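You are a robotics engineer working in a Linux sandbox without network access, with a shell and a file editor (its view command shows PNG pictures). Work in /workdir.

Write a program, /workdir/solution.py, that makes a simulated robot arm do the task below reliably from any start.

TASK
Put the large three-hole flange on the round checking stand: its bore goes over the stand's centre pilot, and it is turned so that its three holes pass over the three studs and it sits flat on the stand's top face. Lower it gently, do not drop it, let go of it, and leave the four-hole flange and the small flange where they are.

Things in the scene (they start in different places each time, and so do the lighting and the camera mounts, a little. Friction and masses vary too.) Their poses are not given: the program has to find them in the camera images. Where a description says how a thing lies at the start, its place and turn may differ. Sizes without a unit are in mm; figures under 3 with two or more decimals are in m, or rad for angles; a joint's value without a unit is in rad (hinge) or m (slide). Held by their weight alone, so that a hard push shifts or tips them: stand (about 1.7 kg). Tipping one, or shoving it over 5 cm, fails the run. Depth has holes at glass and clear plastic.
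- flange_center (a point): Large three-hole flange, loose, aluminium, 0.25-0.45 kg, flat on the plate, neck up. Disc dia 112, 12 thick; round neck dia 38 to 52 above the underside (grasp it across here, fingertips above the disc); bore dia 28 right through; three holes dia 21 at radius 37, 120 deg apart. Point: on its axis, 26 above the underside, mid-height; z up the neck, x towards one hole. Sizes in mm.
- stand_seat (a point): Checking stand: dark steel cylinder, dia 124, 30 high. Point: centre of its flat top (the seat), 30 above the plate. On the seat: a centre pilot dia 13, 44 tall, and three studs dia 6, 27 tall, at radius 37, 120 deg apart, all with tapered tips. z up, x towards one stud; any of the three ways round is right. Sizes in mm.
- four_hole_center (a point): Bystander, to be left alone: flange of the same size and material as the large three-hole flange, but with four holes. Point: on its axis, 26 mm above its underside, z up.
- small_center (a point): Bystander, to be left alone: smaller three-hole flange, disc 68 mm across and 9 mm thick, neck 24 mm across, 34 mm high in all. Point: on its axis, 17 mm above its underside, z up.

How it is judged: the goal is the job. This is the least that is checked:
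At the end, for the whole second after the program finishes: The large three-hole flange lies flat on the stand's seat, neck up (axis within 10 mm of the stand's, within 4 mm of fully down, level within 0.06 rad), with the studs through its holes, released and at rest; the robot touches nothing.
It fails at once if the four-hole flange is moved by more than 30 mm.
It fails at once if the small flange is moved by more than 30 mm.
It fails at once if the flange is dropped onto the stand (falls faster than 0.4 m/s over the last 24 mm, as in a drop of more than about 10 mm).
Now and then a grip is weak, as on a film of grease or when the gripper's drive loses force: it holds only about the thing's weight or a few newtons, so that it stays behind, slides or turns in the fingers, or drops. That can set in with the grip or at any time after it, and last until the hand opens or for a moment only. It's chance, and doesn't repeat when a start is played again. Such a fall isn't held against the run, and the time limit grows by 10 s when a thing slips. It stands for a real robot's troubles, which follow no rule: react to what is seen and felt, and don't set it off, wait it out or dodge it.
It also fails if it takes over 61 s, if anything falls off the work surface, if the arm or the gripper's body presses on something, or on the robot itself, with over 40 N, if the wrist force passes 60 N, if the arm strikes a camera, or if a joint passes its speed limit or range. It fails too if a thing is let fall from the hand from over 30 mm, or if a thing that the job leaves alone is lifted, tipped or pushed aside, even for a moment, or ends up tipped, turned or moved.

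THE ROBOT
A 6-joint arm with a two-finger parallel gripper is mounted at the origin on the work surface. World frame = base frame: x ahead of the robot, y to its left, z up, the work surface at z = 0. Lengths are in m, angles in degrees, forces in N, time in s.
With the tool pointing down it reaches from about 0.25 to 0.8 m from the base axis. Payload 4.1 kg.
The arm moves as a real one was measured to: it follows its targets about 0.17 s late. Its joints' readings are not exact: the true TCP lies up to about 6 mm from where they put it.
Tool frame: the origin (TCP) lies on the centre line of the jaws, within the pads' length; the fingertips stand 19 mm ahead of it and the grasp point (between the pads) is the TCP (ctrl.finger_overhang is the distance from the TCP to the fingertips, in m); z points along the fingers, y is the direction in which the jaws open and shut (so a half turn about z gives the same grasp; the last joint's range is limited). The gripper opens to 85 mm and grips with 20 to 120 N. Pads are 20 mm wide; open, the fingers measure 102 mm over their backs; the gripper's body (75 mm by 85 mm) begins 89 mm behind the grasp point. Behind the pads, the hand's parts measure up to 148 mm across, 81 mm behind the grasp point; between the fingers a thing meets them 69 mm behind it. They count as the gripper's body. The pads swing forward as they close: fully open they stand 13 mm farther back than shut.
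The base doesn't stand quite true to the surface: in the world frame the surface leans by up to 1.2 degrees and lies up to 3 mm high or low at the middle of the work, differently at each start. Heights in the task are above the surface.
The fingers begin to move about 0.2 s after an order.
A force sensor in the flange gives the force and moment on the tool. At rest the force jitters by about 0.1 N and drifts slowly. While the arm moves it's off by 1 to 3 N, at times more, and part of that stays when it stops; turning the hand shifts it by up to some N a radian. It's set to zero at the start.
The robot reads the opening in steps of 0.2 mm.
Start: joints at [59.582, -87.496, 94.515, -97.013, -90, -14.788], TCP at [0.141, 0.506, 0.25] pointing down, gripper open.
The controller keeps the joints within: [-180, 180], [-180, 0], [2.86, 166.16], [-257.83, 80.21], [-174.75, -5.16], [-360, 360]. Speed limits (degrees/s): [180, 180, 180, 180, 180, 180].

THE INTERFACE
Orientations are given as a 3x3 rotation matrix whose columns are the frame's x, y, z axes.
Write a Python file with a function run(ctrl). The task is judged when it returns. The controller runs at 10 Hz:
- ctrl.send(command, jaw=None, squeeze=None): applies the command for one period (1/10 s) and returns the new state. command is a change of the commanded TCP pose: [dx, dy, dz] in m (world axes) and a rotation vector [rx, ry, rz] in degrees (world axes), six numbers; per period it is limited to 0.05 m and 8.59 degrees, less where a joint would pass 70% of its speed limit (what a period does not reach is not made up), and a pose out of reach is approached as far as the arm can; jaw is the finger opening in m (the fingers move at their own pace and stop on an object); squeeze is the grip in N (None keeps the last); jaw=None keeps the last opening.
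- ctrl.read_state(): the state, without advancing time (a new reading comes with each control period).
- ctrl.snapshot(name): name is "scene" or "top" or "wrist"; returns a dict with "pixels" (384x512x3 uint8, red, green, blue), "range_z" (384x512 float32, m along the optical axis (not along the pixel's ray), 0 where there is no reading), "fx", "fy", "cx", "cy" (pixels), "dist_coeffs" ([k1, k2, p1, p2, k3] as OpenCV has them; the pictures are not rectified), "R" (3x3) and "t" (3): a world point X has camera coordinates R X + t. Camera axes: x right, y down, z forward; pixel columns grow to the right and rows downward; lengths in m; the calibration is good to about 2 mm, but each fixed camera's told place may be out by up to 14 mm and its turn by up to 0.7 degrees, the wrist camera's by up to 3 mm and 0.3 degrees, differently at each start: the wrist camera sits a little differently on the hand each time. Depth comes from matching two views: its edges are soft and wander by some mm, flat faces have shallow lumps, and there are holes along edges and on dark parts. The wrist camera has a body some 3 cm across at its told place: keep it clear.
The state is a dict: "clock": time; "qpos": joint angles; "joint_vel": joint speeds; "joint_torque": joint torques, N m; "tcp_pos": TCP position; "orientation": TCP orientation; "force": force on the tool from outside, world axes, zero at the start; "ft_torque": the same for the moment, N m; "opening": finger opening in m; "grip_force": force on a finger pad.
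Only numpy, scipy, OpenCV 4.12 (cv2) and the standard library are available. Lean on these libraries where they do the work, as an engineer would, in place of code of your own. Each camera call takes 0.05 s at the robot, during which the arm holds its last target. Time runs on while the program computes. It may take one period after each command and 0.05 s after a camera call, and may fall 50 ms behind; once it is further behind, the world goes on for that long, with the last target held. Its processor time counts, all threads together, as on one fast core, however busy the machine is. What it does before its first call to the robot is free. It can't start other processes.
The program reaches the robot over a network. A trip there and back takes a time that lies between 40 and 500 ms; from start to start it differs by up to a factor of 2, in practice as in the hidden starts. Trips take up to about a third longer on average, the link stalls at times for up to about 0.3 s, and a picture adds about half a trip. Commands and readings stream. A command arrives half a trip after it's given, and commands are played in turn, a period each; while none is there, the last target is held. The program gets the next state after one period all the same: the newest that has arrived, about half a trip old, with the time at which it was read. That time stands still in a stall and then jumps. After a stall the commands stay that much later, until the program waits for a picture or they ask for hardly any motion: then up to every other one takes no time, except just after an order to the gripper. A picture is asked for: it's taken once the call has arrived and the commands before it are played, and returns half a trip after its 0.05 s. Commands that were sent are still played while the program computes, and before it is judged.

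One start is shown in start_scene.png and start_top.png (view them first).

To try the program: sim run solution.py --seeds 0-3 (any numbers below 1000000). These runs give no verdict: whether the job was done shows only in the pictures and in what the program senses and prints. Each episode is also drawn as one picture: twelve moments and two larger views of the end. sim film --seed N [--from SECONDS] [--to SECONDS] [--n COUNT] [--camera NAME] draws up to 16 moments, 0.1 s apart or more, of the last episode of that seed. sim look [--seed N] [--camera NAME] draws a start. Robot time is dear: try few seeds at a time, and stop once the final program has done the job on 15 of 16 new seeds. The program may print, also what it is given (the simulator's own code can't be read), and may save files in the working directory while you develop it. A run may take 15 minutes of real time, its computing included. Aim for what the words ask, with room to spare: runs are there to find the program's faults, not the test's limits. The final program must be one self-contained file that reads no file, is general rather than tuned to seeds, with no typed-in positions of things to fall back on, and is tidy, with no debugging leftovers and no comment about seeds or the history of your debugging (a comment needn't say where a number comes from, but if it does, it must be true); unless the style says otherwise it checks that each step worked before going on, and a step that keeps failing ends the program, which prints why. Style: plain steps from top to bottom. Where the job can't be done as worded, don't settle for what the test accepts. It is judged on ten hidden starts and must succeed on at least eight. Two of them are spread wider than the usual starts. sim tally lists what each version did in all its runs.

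View /workdir/start_scene.png

View /workdir/start_top.png

```bash
cd /workdir; ls -la; sim --help; sim run --help; sim look --help; sim film --help; nproc; python3 -c "import cv2, scipy; print(cv2.__version__, scipy.__version__)"; python3 -c "import matplotlib"
```

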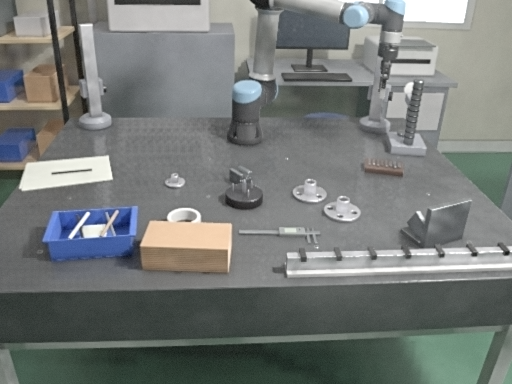

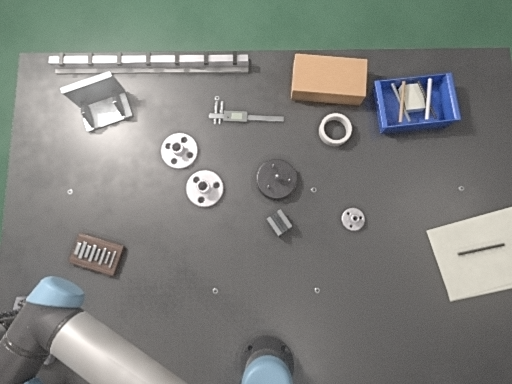

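```text
total 524
drwxr-xr-x  3 agent agent   4096 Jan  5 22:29 .
drwxr-xr-x 23 root  root    4096 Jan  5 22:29 ..
drwxr-xr-x  2 agent agent   4096 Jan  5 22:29 pics
-rw-r--r--  1 agent agent 256201 Jan  1  1970 start_scene.png
-rw-r--r--  1 agent agent 266212 Jan  1  1970 start_top.png
usage: sim [-h] {run,look,film,tally} ...

positional arguments:
  {run,look,film,tally}

options:
  -h, --help            show this help message and exit
usage: sim run [-h] [--seeds SEEDS] [--film] program

positional arguments:
  program

options:
  -h, --help     show this help message and exit
  --seeds SEEDS
  --film
usage: sim look [-h] [--seed SEED] [--camera CAMERA]

options:
  -h, --help       show this help message and exit
  --seed SEED
  --camera CAMERA
usage: sim film [-h] [--seed SEED] [--from START] [--to STOP] [--n N]
                [--camera CAMERA]

options:
  -h, --help       show this help message and exit
  --seed SEED
  --from START
  --to STOP
  --n N
  --camera CAMERA
4
4.12.0 1.16.1
Traceback (most recent call last):
  File "<string>", line 1, in <module>
    import matplotlib
ModuleNotFoundError: No module named 'matplotlib'
```

```bash
cd /workdir; for s in 1 2 3 4 5 6; do sim look --seed $s --camera top; done; sim look --seed 1 --camera wrist; ls pics; sim tally
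```

```text
picture: /workdir/pics/look_1.png
picture: /workdir/pics/look_2.png
picture: /workdir/pics/look_3.png
picture: /workdir/pics/look_4.png
picture: /workdir/pics/look_5.png
picture: /workdir/pics/look_6.png
picture: /workdir/pics/look_7.png
look_1.png
look_2.png
look_3.png
look_4.png
look_5.png
look_6.png
look_7.png
no runs yet
```

```bash
cd /workdir; python3 -c "
import cv2,numpy as np
I=[cv2.imread(f'pics/look_{i}.png') for i in range(1,8)]
print([i.shape for i in I])
cv2.imwrite('m.png',np.vstack([np.hstack(I[:3]),np.hstack(I[3:6])]))"
```

View /workdir/m.png

View /workdir/pics/look_7.png

```text
[(384, 512, 3), (384, 512, 3), (384, 512, 3), (384, 512, 3), (384, 512, 3), (384, 512, 3), (384, 512, 3)]
```

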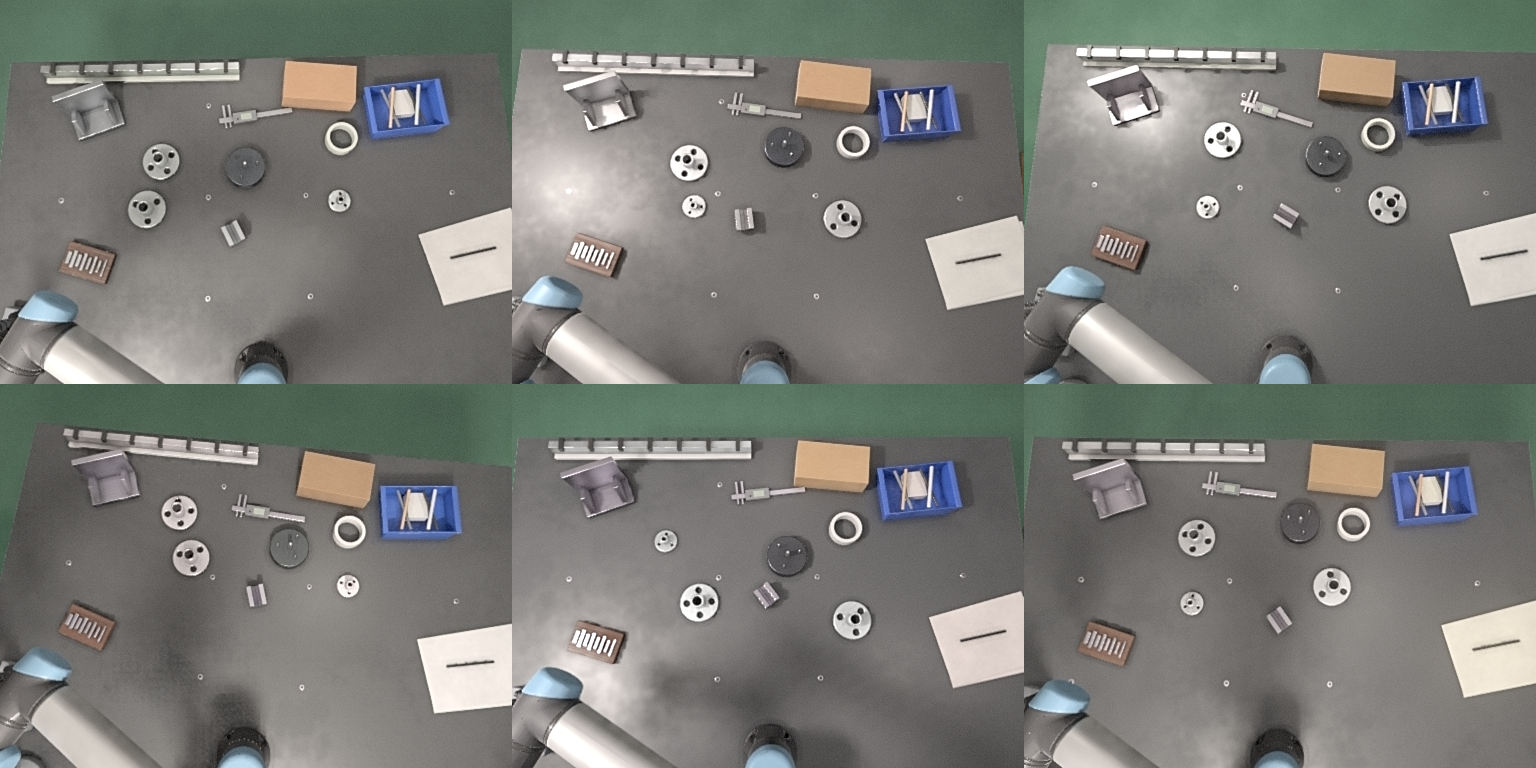

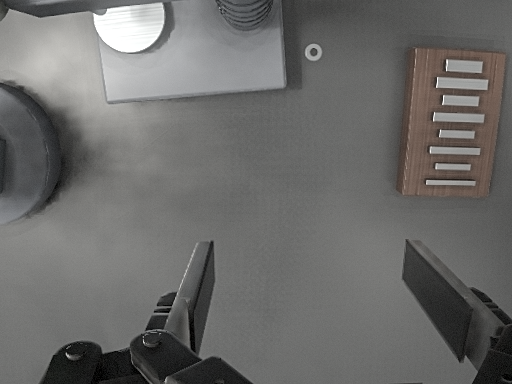

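```bash
cd /workdir; mkdir -p data; cat > grab.py <<'E'
import pickle,time,numpy as np
def run(ctrl):
    d={'s':ctrl.read_state()}
    for n in ('top','scene','wrist'):
        d[n]=ctrl.snapshot(n); print(n,ctrl.read_state()['clock'])
    print(d['s'],ctrl.finger_overhang)
    for n in ('top','scene','wrist'):
        c=d[n];print(n,{k:v for k,v in c.items() if k not in('pixels','range_z')}, -np.array(c['R']).T@c['t'])
    pickle.dump(d,open('/workdir/data/start_%d.pkl'%(int(d['top']['pixels'].sum())%100000),'wb'))
E
sim run grab.py --seeds 1-3; ls data
```

```text
seed 1: ran (2.03 s)
  peaks (forces smoothed over 0.04 s; joint_speed as a share of its limit): {'wrist_N': 0.02, 'joint_speed': 0.0}
  printed:
    top 0.175
    scene 0.4
    wrist 0.6667
    {'clock': 0.0, 'qpos': array([ 59.58165193, -87.49615571,  94.51534707, -97.01321387,
           -90.00021046, -14.78781151]), 'joint_vel': array([-0.01390518,  0.01811415, -0.04499008, -0.04104082,  0.12194112,
            0.08396685]), 'joint_torque': array([-5.06347765e-01, -2.48455051e+01, -2.29766054e+01, -2.52704574e+00,
           -2.25243574e-02,  3.76548607e-03]), 'tcp_pos': array([0.14144802, 0.50557344, 0.25015472]), 'orientation': array([[ 2.69433110e-01,  9.63019105e-01, -4.96540994e-05],
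           [ 9.63019101e-01, -2.69433114e-01, -9.18261561e-05],
           [-1.01808801e-04, -2.30768394e-05, -9.99999995e-01]]), 'force': array([0., 0., 0.]), 'ft_torque': array([0.00518875, 0.00345897, 0.00195518]), 'grip_force': 0.0, 'opening': 0.085371} 0.019
    top {'fx': 398.2285832661703, 'fy': 398.2285832661703, 'cx': 256.4155870348574, 'cy': 187.65247694558886, 'dist_coeffs': array([0.00714888, 0.        , 0.        , 0.        , 0.        ]), 'R': array([[-0.02000374, -0.99977332, -0.00729106],
           [-0.98400419,  0.02097835, -0.17690579],
           [ 0.17701865,  0.00363565, -0.98420078]]), 't': array([0.02766769, 0.50437533, 1.13128937])} [0.29660158 0.01296748 1.20284453]
    scene {'fx': 483.023440013299, 'fy': 483.023440013299, 'cx': 252.55042116513914, 'cy': 182.84717371654958, 'dist_coeffs': array([-0.06561962,  0.        ,  0.        ,  0.        ,  0.        ]), 'R': array([[ 0.11225979,  0.99365037,  0.00752827],
           [ 0.42196959, -0.04081107, -0.90569096],
           [-0.89963293,  0.10484938, -0.42387168]]), 't': array([-0.07027413, -0.17305148,  2.03888459])} [ 1.91515914 -0.15101029  0.70802332]
    wrist {'fx': 422.1398922058055, 'fy': 422.1398922058055, 'cx': 259.7327259869441, 'cy': 193.15617458938576, 'dist_coeffs': array([-0.1091505,  0.       ,  0.       ,  0.       ,  0.       ]), 'R': array([[ 9.62917829e-01, -2.69794807e-01,  1.25717357e-04],
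           [-2.61087724e-01, -9.31723970e-01,  2.52435426e-01],
           [-6.79886332e-02, -2.43107396e-01, -9.67613735e-01]]), 't': array([0.02325453, 0.4743053 , 0.55760246])} [0.13935372 0.58375285 0.41980942]
seed 2: ran (2.21 s)
  peaks (forces smoothed over 0.04 s; joint_speed as a share of its limit): {'wrist_N': 0.02, 'joint_speed': 0.0}
  printed:
    top 0.2583
    scene 0.525
    wrist 0.825
    {'clock': 0.0, 'qpos': array([ 59.58165193, -87.49615571,  94.51534707, -97.01321387,
           -90.00021046, -14.78781151]), 'joint_vel': array([-0.03160812, -0.051099  ,  0.05268104,  0.05071561,  0.0574322 ,
           -0.05808335]), 'joint_torque': array([ 1.12757400e-01, -2.57899362e+01, -2.28788544e+01, -2.48858161e+00,
           -1.02552562e-02, -3.00536952e-03]), 'tcp_pos': array([0.14144802, 0.50557344, 0.25015472]), 'orientation': array([[ 2.69433110e-01,  9.63019105e-01, -4.96540994e-05],
           [ 9.63019101e-01, -2.69433114e-01, -9.18261561e-05],
           [-1.01808801e-04, -2.30768394e-05, -9.99999995e-01]]), 'force': array([0., 0., 0.]), 'ft_torque': array([-7.96531945e-05,  7.53811966e-04,  5.68444667e-04]), 'grip_force': 0.0, 'opening': 0.085371} 0.019
    top {'fx': 398.2285832661703, 'fy': 398.2285832661703, 'cx': 256.4155870348574, 'cy': 187.65247694558886, 'dist_coeffs': array([0.00714888, 0.        , 0.        , 0.        , 0.        ]), 'R': array([[ 0.01056965, -0.99987128,  0.01207114],
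           [-0.98062211, -0.01272632, -0.19549508],
           [ 0.19562354, -0.00977091, -0.98063039]]), 't': array([-0.01028059,  0.52249629,  1.13364149])} [0.29071311 0.00744691 1.21395285]
    scene {'fx': 483.023440013299, 'fy': 483.023440013299, 'cx': 252.55042116513914, 'cy': 182.84717371654958, 'dist_coeffs': array([-0.06561962,  0.        ,  0.        ,  0.        ,  0.        ]), 'R': array([[ 0.09288029,  0.99567473, -0.00225411],
           [ 0.44894623, -0.04389988, -0.89247974],
           [-0.88871848,  0.08188181, -0.45108185]]), 't': array([-0.04931677, -0.1890896 ,  2.04857168])} [ 1.91007513 -0.1269383   0.75520371]
    wrist {'fx': 422.1398922058055, 'fy': 422.1398922058055, 'cx': 259.7327259869441, 'cy': 193.15617458938576, 'dist_coeffs': array([-0.1091505,  0.       ,  0.       ,  0.       ,  0.       ]), 'R': array([[ 9.62917835e-01, -2.69794785e-01,  1.26021630e-04],
           [-2.61087794e-01, -9.31724015e-01,  2.52435187e-01],
           [-6.79882797e-02, -2.43107247e-01, -9.67613797e-01]]), 't': array([0.02325148, 0.4743102 , 0.55760081])} [0.13935766 0.58375613 0.41980672]
seed 3: ran (2.1 s)
  peaks (forces smoothed over 0.04 s; joint_speed as a share of its limit): {'wrist_N': 0.02, 'joint_speed': 0.0}
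  printed:
    top 0.2
    scene 0.4667
    wrist 0.7167
    {'clock': 0.0, 'qpos': array([ 59.58165193, -87.49615571,  94.51534707, -97.01321387,
           -90.00021046, -14.78781151]), 'joint_vel': array([-0.05014038,  0.03780293,  0.01788751,  0.06155277,  0.00122515,
           -0.03027707]), 'joint_torque': array([ 5.89049989e-01, -2.58476192e+01, -2.28723199e+01, -2.48143538e+00,
            2.21596411e-02, -5.66127014e-04]), 'tcp_pos': array([0.14144802, 0.50557344, 0.25015472]), 'orientation': array([[ 2.69433110e-01,  9.63019105e-01, -4.96540994e-05],
           [ 9.63019101e-01, -2.69433114e-01, -9.18261561e-05],
           [-1.01808801e-04, -2.30768394e-05, -9.99999995e-01]]), 'force': array([0., 0., 0.]), 'ft_torque': array([-0.00408481,  0.00063979,  0.00311396]), 'grip_force': 0.0, 'opening': 0.085371} 0.019
    top {'fx': 398.2285832661703, 'fy': 398.2285832661703, 'cx': 256.4155870348574, 'cy': 187.65247694558886, 'dist_coeffs': array([0.00714888, 0.        , 0.        , 0.        , 0.        ]), 'R': array([[ 0.02352511, -0.99969654, -0.00730723],
           [-0.98353346, -0.02183342, -0.17940243],
           [ 0.17918845,  0.01140737, -0.98374863]]), 't': array([0.00396411, 0.49579468, 1.13511164])} [0.28413851 0.00183916 1.20564026]
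    scene {'fx': 483.023440013299, 'fy': 483.023440013299, 'cx': 252.55042116513914, 'cy': 182.84717371654958, 'dist_coeffs': array([-0.06561962,  0.        ,  0.        ,  0.        ,  0.        ]), 'R': array([[ 0.09344166,  0.9956239 , -0.00130653],
           [ 0.46929339, -0.04520157, -0.88188465],
           [-0.87808449,  0.08179162, -0.47146342]]), 't': array([-0.04119361, -0.20980702,  2.0471973 ])} [ 1.89992244 -0.13591384  0.78009924]
    wrist {'fx': 422.1398922058055, 'fy': 422.1398922058055, 'cx': 259.7327259869441, 'cy': 193.15617458938576, 'dist_coeffs': array([-0.1091505,  0.       ,  0.       ,  0.       ,  0.       ]), 'R': array([[ 9.62917851e-01, -2.69794729e-01,  1.25911749e-04],
           [-2.61087705e-01, -9.31724009e-01,  2.52435300e-01],
           [-6.79883985e-02, -2.43107331e-01, -9.67613768e-01]]), 't': array([0.02325366, 0.47430643, 0.55760401])} [0.13935482 0.58375402 0.41981071]
3 run
start_14852.pkl
start_53961.pkl
start_70032.pkl
```

```bash
cd /workdir; cat > v1.py <<'E'
import pickle,glob,cv2,numpy as np
def K(c): return np.array([[c['fx'],0,c['cx']],[0,c['fy'],c['cy']],[0,0,1]])
def cloud(c):
    v,u=np.mgrid[:384,:512]
    n=cv2.undistortPoints(np.dstack([u,v]).reshape(-1,1,2).astype('f4'),K(c),c['dist_coeffs']).reshape(384,512,2)
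    z=c['range_z']
    return (np.dstack([n*z[...,None],z])-c['t'])@c['R'],z>0
if __name__=='__main__':
  rows=[]
  for f in glob.glob('data/start*'):
    c=pickle.load(open(f,'rb'))['top']
    P,ok=cloud(c)
    m=ok&(abs(P[...,2])<.05)&(P[...,0]>.2)&(P[...,0]<.85)&(abs(P[...,1])<.5)
    for t in(.02,.01,.005,.004):
        A=np.c_[P[m][:,:2],np.ones(m.sum())];w=np.linalg.lstsq(A,P[m][:,2],rcond=None)[0]
        h=P[...,2]-P[...,:2]@w[:2]-w[2];m&=abs(h)<t
    print(w,h[m].std())
    im=cv2.applyColorMap(np.clip((h+.01)/.07*255,0,255).astype('u1'),cv2.COLORMAP_TURBO);im[~ok]=0
    rows.append(cv2.resize(np.hstack([c['pixels'][90:260,130:400,::-1],im[90:260,130:400]]),None,fx=3,fy=3,interpolation=cv2.INTER_NEAREST))
  cv2.imwrite('m.png',np.vstack(rows))
E
python3 v1.py
```

View /workdir/m.png

```text
[ 0.01902807 -0.00239986 -0.00859573] 0.002033869642277939
[-0.02129777  0.00812696  0.00922793] 0.0020362638273933127
[0.00761969 0.01632306 0.00497715] 0.002041116619592288
```

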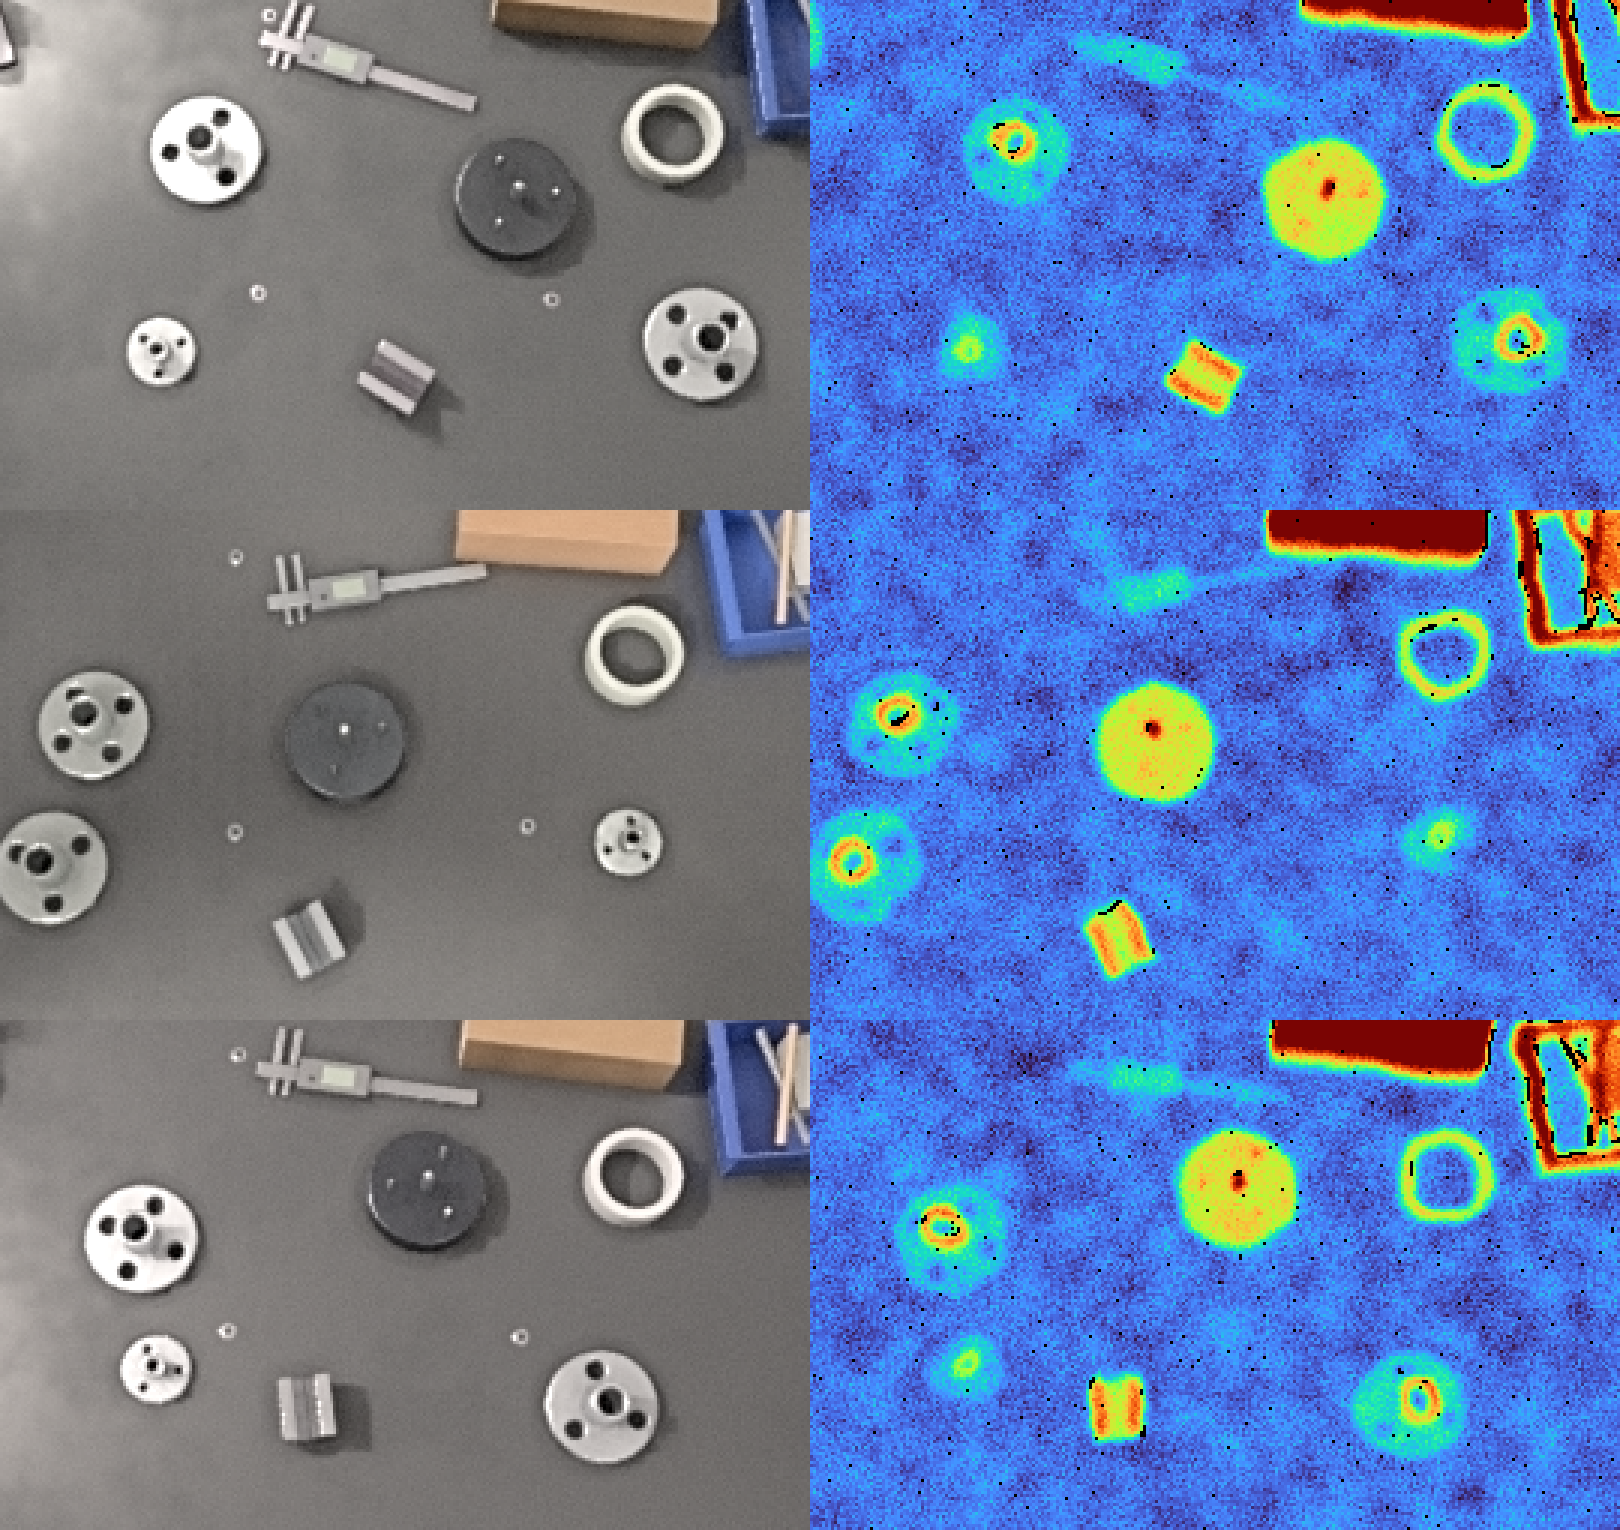

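```bash
cd /workdir; cat > grab.py <<'E'
import pickle,time,numpy as np,cv2
from scipy.spatial.transform import Rotation as Rot
cv2.setNumThreads(1)
def K(c): return np.array([[c['fx'],0,c['cx']],[0,c['fy'],c['cy']],[0,0,1]])
def cloud(c):
    v,u=np.nonzero(c['range_z']>0)
    n=cv2.undistortPoints(np.c_[u,v].reshape(-1,1,2).astype('f4'),K(c),c['dist_coeffs']).reshape(-1,2)
    z=c['range_z'][v,u]
    return (np.c_[n*z[:,None],z]-c['t'])@c['R']
def survey(c):
    P=cloud(c);P=P[(P[:,0]>.15)&(P[:,0]<.9)&(abs(P[:,1])<.6)]
    m=abs(P[:,2])<.05;A=np.c_[P[:,:2],np.ones(len(P))]
    for t in(.02,.01,.005,.004):
        w=np.linalg.lstsq(A[m],P[m,2],rcond=None)[0];h=P[:,2]-A@w;m=abs(h)<t
    g=.004
    ij=((P[:,:2]-[.15,-.6])/g).astype(int);S=np.zeros((189,301),'f4');N=S.copy()
    np.add.at(S,tuple(ij.T),np.clip(h,-.02,.08));np.add.at(N,tuple(ij.T),1)
    S2=S**2/np.maximum(N,1)
    r=np.hypot(*np.mgrid[-19:20,-19:20])*g;M=(r<.074).astype('f4')
    out=[]
    for T,n in((np.where(r<.062,.03,0),2),(np.where(r<.019,.035,np.where(r<.056,.011,0)),3)):
        T=T.astype('f4');f=lambda a,k:cv2.filter2D(a,-1,k,borderType=0)
        E=(f(S2,M)-2*f(S,T)+f(N,T*T)+1e-2)/(f(N,T*T)+1e-4)
        o=[]
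        for k in range(n):
            i,j=np.unravel_index(E.argmin(),E.shape);x,y=.15+(i+.5)*g,-.6+(j+.5)*g
            print(x,y,E[i,j]);o.append(np.array([x,y,w@[x,y,1]]));cv2.circle(E,(int(j),int(i)),20,9,-1)
        out.append(o)
    return out[0][0],out[1][:2]
def down(y):
    y=np.radians(y);return np.array([[np.cos(y),np.sin(y),0],[np.sin(y),-np.cos(y),0],[0,0,-1]])
def run(ctrl):
    s=ctrl.read_state();cur=[s['tcp_pos'].copy(),s['orientation'].copy()];log=[];pics=[]
    def send(c,**k):
        s=ctrl.send(c,**k);log.append((cur[0].copy(),s));return s
    def move(p,R,v=.35):
        d=p-cur[0];r=Rot.from_matrix(R@cur[1].T).as_rotvec(degrees=True)
        n=int(np.ceil(max(np.linalg.norm(d)/v*15.7,np.linalg.norm(r)/70*15.7,4)))
        for f in np.diff((1-np.cos(np.linspace(0,np.pi,n+1)))/2):
            cur[0]=cur[0]+d*f;send(np.r_[d*f,r*f])
        cur[1]=R
    def wait(n,**k):
        for i in range(n): send(np.zeros(6),**k);k={}
    def snap(tag,p):
        wait(4);c=ctrl.snapshot('wrist');c['tag']=tag;c['guess']=p;c['state']=ctrl.read_state();pics.append(c)
    top=ctrl.snapshot('top');st,fl=survey(top)
    fl.sort(key=lambda p:-p[1])
    for tag,p in(('f',fl[0]),('f',fl[1]),('s',st)):
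        R=down(0);move(p+[0,0,.15]+R@[-.047,.023,0],R);snap(tag,p)
    R=down(0);move(p+[0,0,.115]+R@[-.035,.005,0],R);snap('s',p)
    R=down(50);move(p+[0,0,.115]+R@[0,0,0],R);snap('s',p)
    pickle.dump(dict(top=top,pics=pics,log=log),open('/workdir/data/w_%d.pkl'%(int(top['pixels'].sum())%100000),'wb'))
E
python3 -c "
import grab,glob,pickle,time
for f in glob.glob('data/start*'):
    t=time.time();grab.survey(pickle.load(open(f,'rb'))['top']);print(time.time()-t)"
```

```text
0.604 -0.118 0.08003381
0.316 0.5060000000000001 0.260398
0.648 0.19800000000000006 0.24467622
0.45999999999999996 -0.306 0.32472792
0.904 0.258 0.47045007
0.0767827033996582
0.576 0.050000000000000044 0.0761094
0.304 0.5300000000000001 0.25071308
0.604 0.31000000000000005 0.21046427
0.45599999999999996 0.3500000000000001 0.26241273
0.472 -0.23399999999999999 0.51280284
0.07131433486938477
0.66 -0.04999999999999993 0.07778061
0.32799999999999996 0.5180000000000001 0.2147325
0.43999999999999995 -0.22999999999999998 0.2898583
0.604 0.242 0.32094625
0.476 0.2220000000000001 0.5489577
0.07261276245117188
```

```bash
cd /workdir; sim run grab.py --seeds 1-4; cat > v2.py <<'E'
import pickle,glob,cv2,numpy as np
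rows=[np.hstack([c['pixels'][...,::-1] for c in pickle.load(open(f,'rb'))['pics']]) for f in sorted(glob.glob('data/w_*'))]
im=np.vstack(rows);cv2.imwrite('m.png',im[:,:1024]);cv2.imwrite('m2.png',im[:,1024:])
E
python3 v2.py
```

View /workdir/m.png

View /workdir/m2.png

```text
seed 1: ran (10.1 s)
  peaks (forces smoothed over 0.04 s; joint_speed as a share of its limit): {'wrist_N': 1.31, 'joint_speed': 0.34}
  printed:
    0.576 0.050000000000000044 0.0761094
    0.304 0.5300000000000001 0.25071308
    0.604 0.31000000000000005 0.21046427
    0.45599999999999996 0.3500000000000001 0.26241273
    0.472 -0.23399999999999999 0.51280284
seed 2: ran (12.71 s)
  peaks (forces smoothed over 0.04 s; joint_speed as a share of its limit): {'wrist_N': 0.94, 'joint_speed': 0.34}
  printed:
    0.66 -0.04999999999999993 0.07778061
    0.32799999999999996 0.5180000000000001 0.2147325
    0.43999999999999995 -0.22999999999999998 0.2898583
    0.604 0.242 0.32094625
    0.476 0.2220000000000001 0.5489577
seed 3: ran (12.87 s)
  peaks (forces smoothed over 0.04 s; joint_speed as a share of its limit): {'wrist_N': 1.23, 'joint_speed': 0.33}
  printed:
    0.604 -0.118 0.08003381
    0.316 0.5060000000000001 0.260398
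    0.648 0.19800000000000006 0.24467622
    0.45999999999999996 -0.306 0.32472792
    0.904 0.258 0.47045007
seed 4: ran (11.62 s)
  peaks (forces smoothed over 0.04 s; joint_speed as a share of its limit): {'wrist_N': 1.83, 'joint_speed': 0.34}
  printed:
    0.604 -0.07399999999999995 0.07962007
    0.3 0.4980000000000001 0.28591895
    0.6920000000000001 0.28200000000000003 0.20661753
    0.552 0.2220000000000001 0.37538975
    0.512 -0.25799999999999995 0.50849694
seed 1 drawn, picture: /workdir/pics/film_7_1.png
seed 2 drawn, picture: /workdir/pics/film_7_2.png
seed 3 drawn, picture: /workdir/pics/film_7_3.png
seed 4 drawn, picture: /workdir/pics/film_7_4.png
4 run
```

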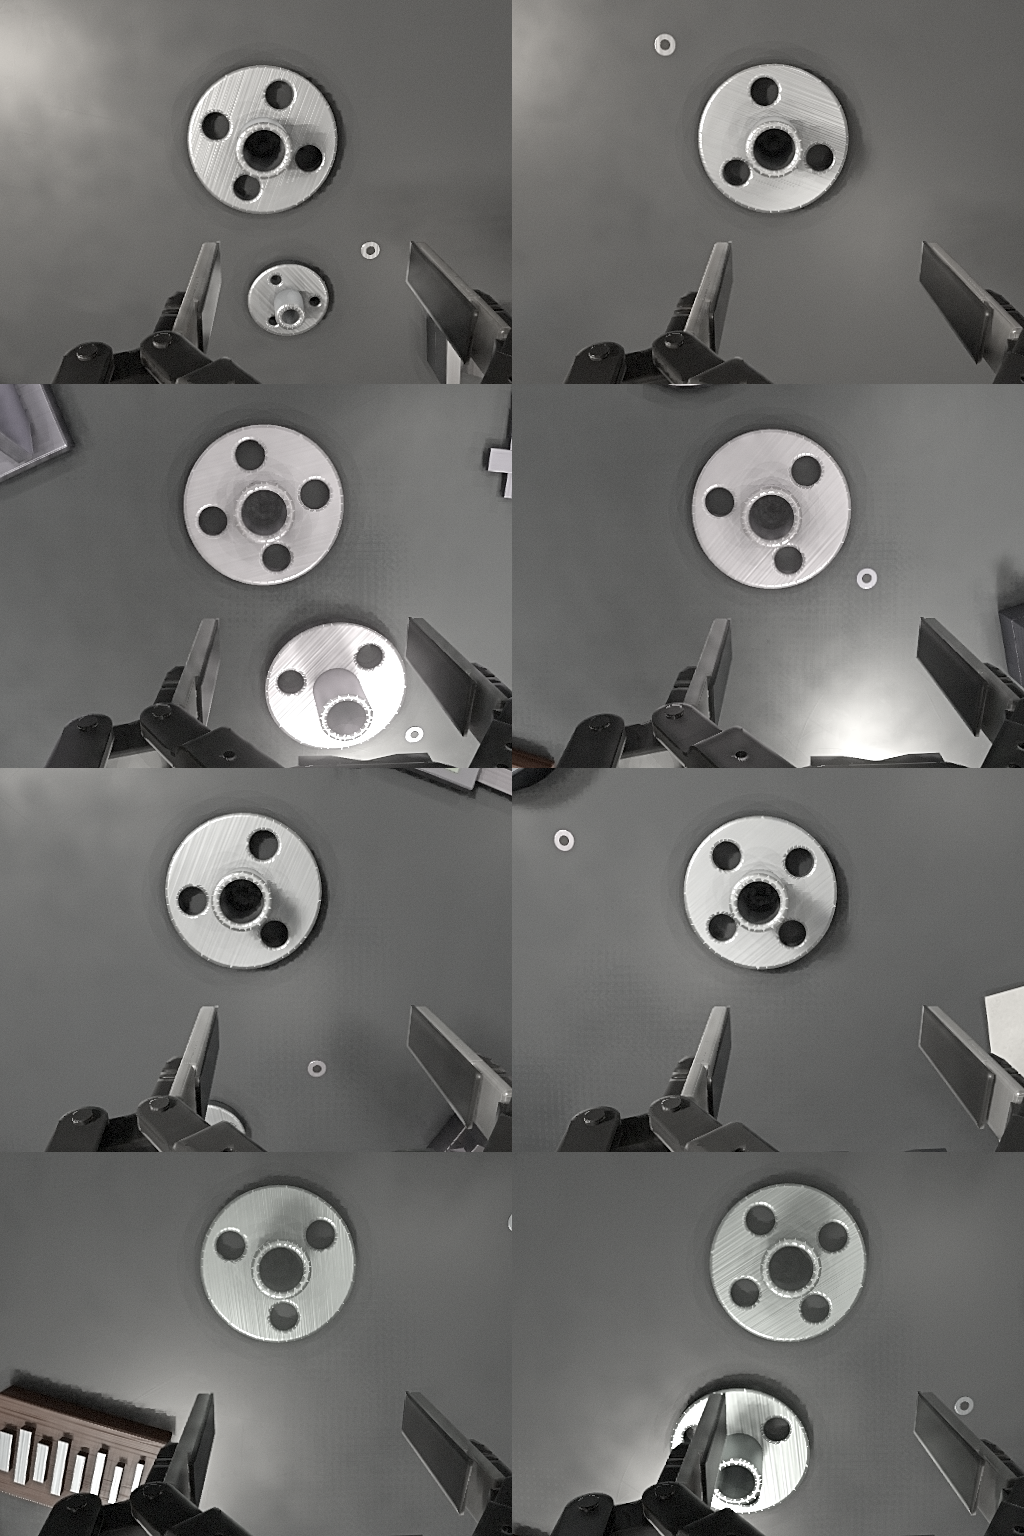

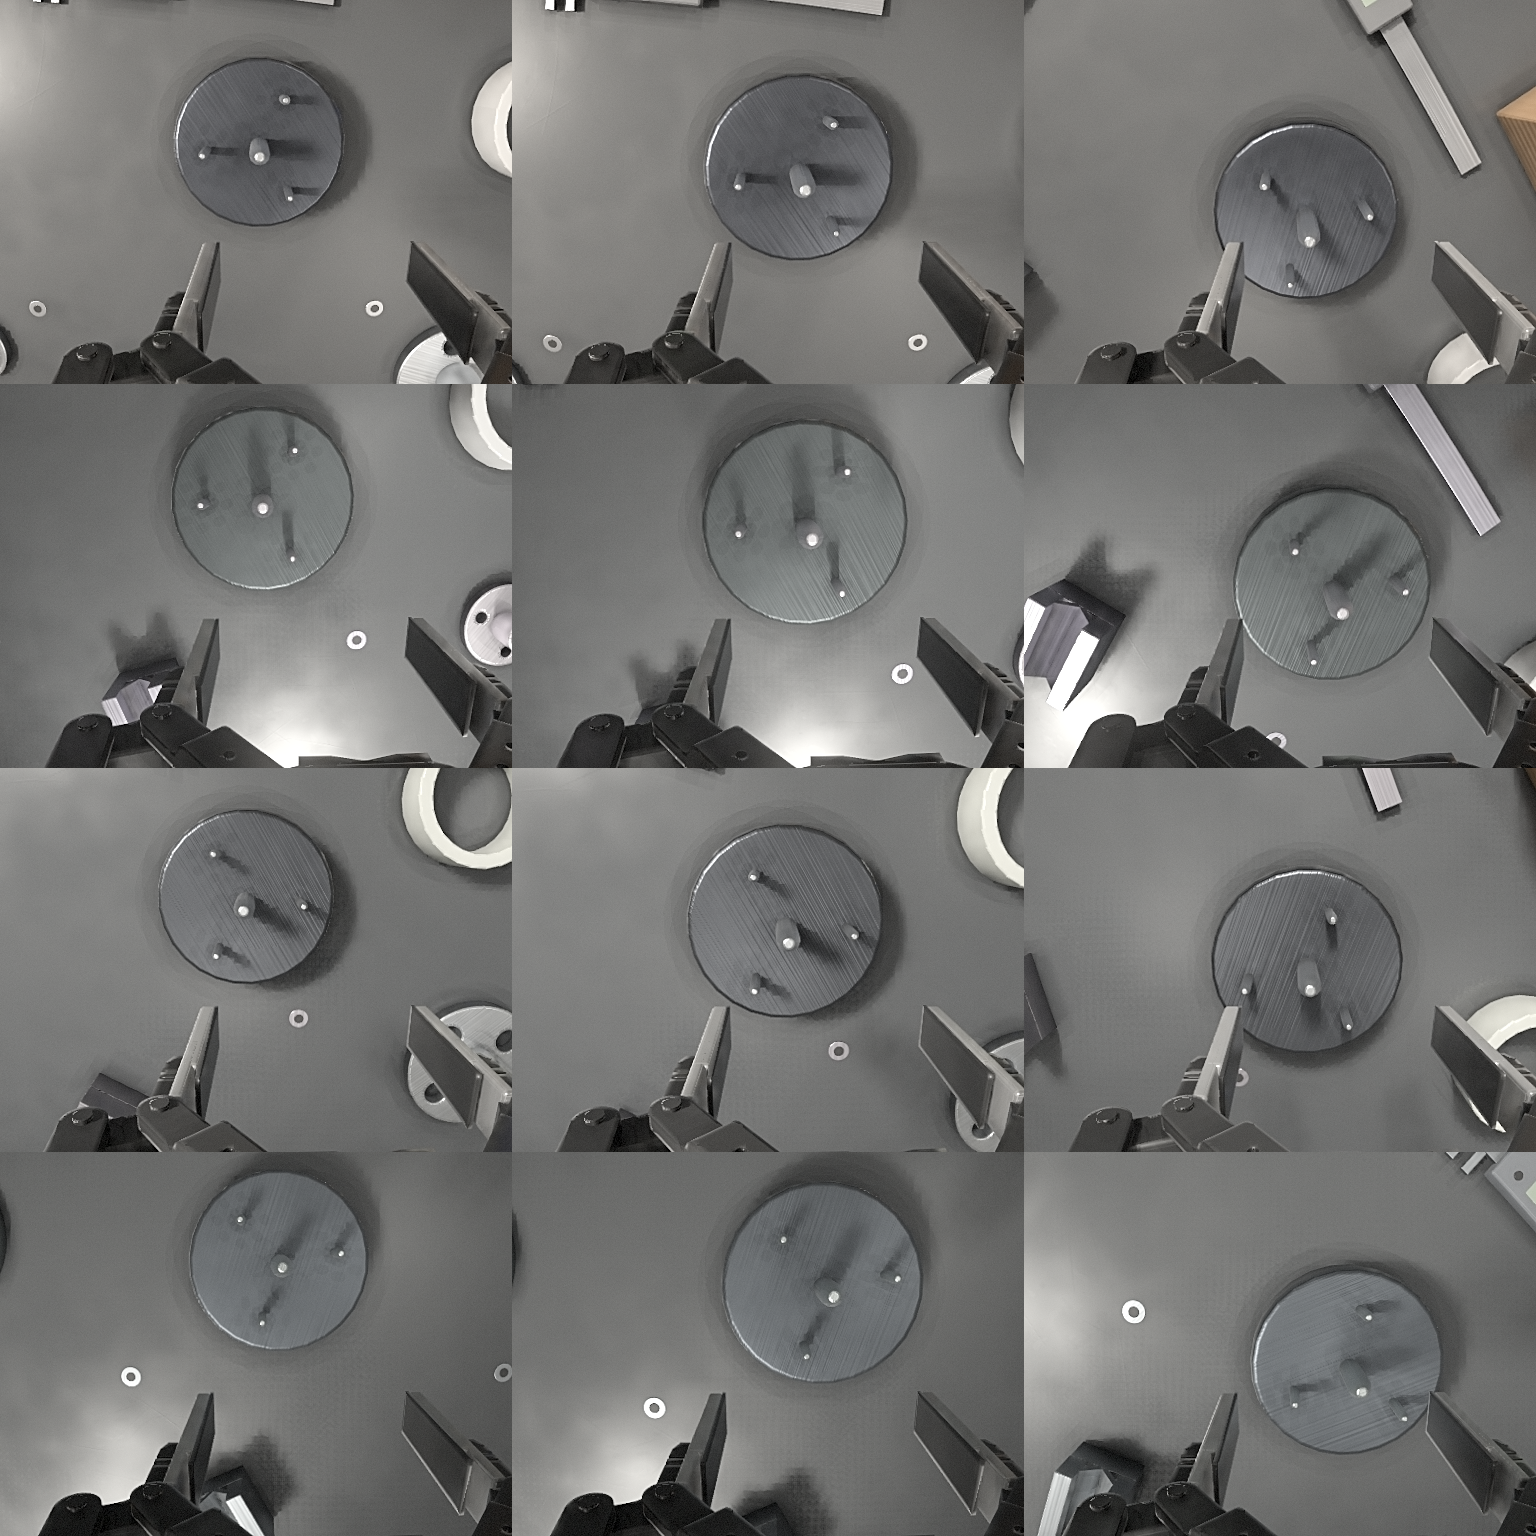

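```bash
cd /workdir; cat > v3.py <<'E'
from v1 import *
np.set_printoptions(precision=4,suppress=True,linewidth=160)
rows=[]
for f in sorted(glob.glob('data/w_*')):
  d=pickle.load(open(f,'rb'));r=[]
  for c in d['pics']:
    P,ok=cloud(c)
    m=ok&(abs(P[...,2]-c['guess'][2])<.025)
    for t in(.01,.005,.003,.002):
        A=np.c_[P[m][:,:2],np.ones(m.sum())];w=np.linalg.lstsq(A,P[m][:,2],rcond=None)[0]
        h=P[...,2]-P[...,:2]@w[:2]-w[2];m=ok&(abs(h)<t)
    H=.012 if c['tag']=='f' else .03
    k=ok&(abs(h-H)<.003)&(np.linalg.norm(P[...,:2]-c['guess'][:2],axis=2)<.08)
    w2=np.linalg.lstsq(np.c_[P[k][:,:2],np.ones(k.sum())],P[k][:,2],rcond=None)[0]
    print(c['tag'],w,h[m].std().round(5),np.median(h[k]).round(5),w2[:2],w@[.55,0,1])
    im=cv2.applyColorMap(np.clip((h+.005)/.065*255,0,255).astype('u1'),cv2.COLORMAP_TURBO);im[~ok]=0;r.append(im)
  rows.append(np.hstack(r[1:4]))
cv2.imwrite('m.png',np.vstack(rows))
for p,s in d['log'][:40]: print(round(s['clock'],2),p,s['tcp_pos'],s['force'])
E
python3 v3.py
```

View /workdir/m.png

```text
f [ 0.0073  0.0136 -0.0001] 0.00073 0.0119 [0.0057 0.0134] 0.0038797358229945853
f [ 0.0068  0.0086 -0.0018] 0.00073 0.01192 [0.0043 0.0095] 0.0019278347771932809
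s [ 0.0079  0.0109 -0.0008] 0.00073 0.02999 [0.0067 0.011 ] 0.0034945992317717096
s [ 0.008   0.0111 -0.0009] 0.00071 0.02998 [0.0069 0.0116] 0.0035067335351921785
s [ 0.0102  0.0115 -0.0021] 0.00071 0.02996 [0.0097 0.0119] 0.0034548215013372463
f [-0.0095 -0.0005  0.008 ] 0.00073 0.01196 [-0.01  -0.001] 0.0027470565408206802
f [-0.0095 -0.0008  0.0072] 0.00072 0.01197 [-0.0104 -0.0012] 0.0019740130665459902
s [-0.0092 -0.0038  0.0076] 0.00072 0.03014 [-0.0099 -0.0039] 0.002563159923006134
s [-0.0091 -0.0036  0.0078] 0.0007 0.03014 [-0.0103 -0.0032] 0.0027811698536111176
s [-0.0088 -0.0055  0.0077] 0.0007 0.03014 [-0.0091 -0.0059] 0.0028379684323748414
f [ 0.0226  0.0098 -0.0086] 0.00073 0.01188 [0.0217 0.0102] 0.003853176100280381
f [ 0.0212  0.0045 -0.0079] 0.00073 0.01183 [0.0217 0.0045] 0.0037192449889221716
s [ 0.0224  0.0068 -0.0079] 0.00073 0.02995 [0.0227 0.0065] 0.004405608789082164
s [ 0.0224  0.0069 -0.008 ] 0.0007 0.02996 [0.0219 0.0069] 0.004346020047131508
s [ 0.0216  0.0047 -0.0076] 0.0007 0.02996 [0.0202 0.0048] 0.004283612026611076
f [-0.0148  0.0031  0.0103] 0.00072 0.01192 [-0.0149  0.002 ] 0.0021058999932733607
f [-0.0143  0.0024  0.011 ] 0.00073 0.01191 [-0.0139  0.002 ] 0.0030833088998716267
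s [-0.0138 -0.      0.0109] 0.00072 0.03 [-0.0138 -0.0008] 0.003309496629355327
s [-0.0137  0.0003  0.0109] 0.00069 0.03 [-0.0145  0.    ] 0.0033299942480661
s [-0.0138 -0.0018  0.0112] 0.0007 0.02999 [-0.0141 -0.0016] 0.003637034374849174
0.26 [0.1437 0.5041 0.2493] [0.1414 0.5056 0.2502] [-0.1376  0.1134 -0.0542]
0.38 [0.1505 0.4995 0.2469] [0.1415 0.5056 0.2502] [-0.0976  0.1206 -0.0886]
0.47 [0.1615 0.4922 0.2428] [0.1422 0.5051 0.2499] [-0.322   0.4981  0.2725]
0.56 [0.1764 0.4823 0.2374] [0.1445 0.5036 0.2491] [-0.2137  0.7237  0.7371]
0.68 [0.1946 0.4701 0.2307] [0.1527 0.4982 0.2461] [-0.8007  0.8529 -0.4076]
0.78 [0.2156 0.4561 0.2231] [0.1626 0.4917 0.2425] [-1.0644  0.6691 -0.9481]
0.87 [0.2386 0.4407 0.2147] [0.1757 0.4832 0.2378] [-1.54    0.1933 -0.3084]
0.97 [0.2629 0.4245 0.2058] [0.1932 0.4717 0.2314] [-1.1302  0.0136 -0.0137]
1.08 [0.2876 0.408  0.1968] [0.2171 0.456  0.2227] [-3.083  -0.3415  0.6507]
1.16 [0.3118 0.3919 0.1879] [0.234  0.4449 0.2166] [-3.4046 -1.4342 -1.0645]
1.28 [0.3349 0.3765 0.1795] [0.2624 0.426  0.2062] [-3.0561 -0.3304  0.5233]
1.38 [0.3558 0.3625 0.1718] [0.2861 0.4103 0.1976] [-2.9317 -0.297   0.639 ]
1.47 [0.3741 0.3503 0.1652] [0.3059 0.3971 0.1903] [-3.8685 -0.0612 -0.8282]
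1.57 [0.389  0.3404 0.1597] [0.3287 0.3818 0.182 ] [-5.1269 -0.3378 -0.548 ]
1.68 [0.4    0.333  0.1557] [0.353  0.3653 0.1731] [-5.5197 -0.8834 -0.2178]
1.78 [0.4067 0.3285 0.1532] [0.3704 0.3534 0.1666] [-6.5754 -0.0836  0.3529]
1.88 [0.409  0.327  0.1524] [0.3839 0.3442 0.1616] [-5.8969  0.199   0.878 ]
1.98 [0.409  0.327  0.1524] [0.3963 0.3358 0.1571] [-6.5949 -0.2198  0.1784]
2.08 [0.409  0.327  0.1524] [0.403  0.3311 0.1546] [-6.1887 -0.1677 -0.3045]
2.17 [0.409  0.327  0.1524] [0.4069 0.3284 0.1531] [-6.4781  0.5693 -0.2409]
2.27 [0.409  0.327  0.1524] [0.4083 0.3275 0.1526] [-6.6698  0.3218  0.1317]
2.66 [0.4163 0.325  0.1522] [0.409  0.327  0.1524] [-7.2538  0.3715 -0.0935]
2.76 [0.4369 0.3195 0.1518] [0.409  0.327  0.1524] [-7.3598  0.4224 -0.0088]
2.86 [0.4665 0.3115 0.1511] [0.4106 0.3266 0.1524] [-7.6744  0.6773 -0.4722]
2.97 [0.4995 0.3025 0.1503] [0.4196 0.3243 0.1523] [-8.9224  0.5484  0.2157]
3.05 [0.5291 0.2945 0.1496] [0.4342 0.3207 0.1522] [-8.2815 -0.2697 -0.4868]
3.16 [0.5497 0.289  0.1492] [0.4618 0.3136 0.1517] [-7.0591 -0.1896  0.0327]
3.26 [0.557 0.287 0.149] [0.4915 0.3057 0.1511] [-6.5304  0.7212 -0.4225]
3.36 [0.557 0.287 0.149] [0.5193 0.298  0.1503] [-7.6199  0.1344 -0.2244]
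3.46 [0.557 0.287 0.149] [0.5399 0.292  0.1496] [-6.1456 -0.2995  0.4541]
3.56 [0.557 0.287 0.149] [0.5509 0.2887 0.1491] [-6.3549 -0.1047 -0.4357]
3.67 [0.557 0.287 0.149] [0.5551 0.2875 0.1489] [-7.0468  0.3102 -0.2936]
4.03 [0.5565 0.2826 0.149 ] [0.557 0.287 0.149] [-7.1996  0.1788 -0.2357]
4.13 [0.5551 0.2696 0.1489] [0.557 0.287 0.149] [-7.2099  0.6228 -0.4033]
4.23 [0.5529 0.2489 0.1488] [0.5568 0.2856 0.149 ] [-6.9399  0.6457 -0.266 ]
4.33 [0.55   0.222  0.1486] [0.5562 0.2797 0.1489] [-7.1143  1.1937  0.3596]
4.43 [0.5466 0.1906 0.1485] [0.555  0.267  0.1489] [-6.8096  1.0042  0.2788]
4.53 [0.543  0.157  0.1483] [0.5533 0.2492 0.1488] [-5.6356  1.5706  0.219 ]
4.62 [0.5394 0.1234 0.1481] [0.5511 0.2262 0.1488] [-6.501   0.6387  0.2461]
4.73 [0.536  0.092  0.1479] [0.5478 0.1931 0.1487] [-6.3615  0.7746  0.7882]
```

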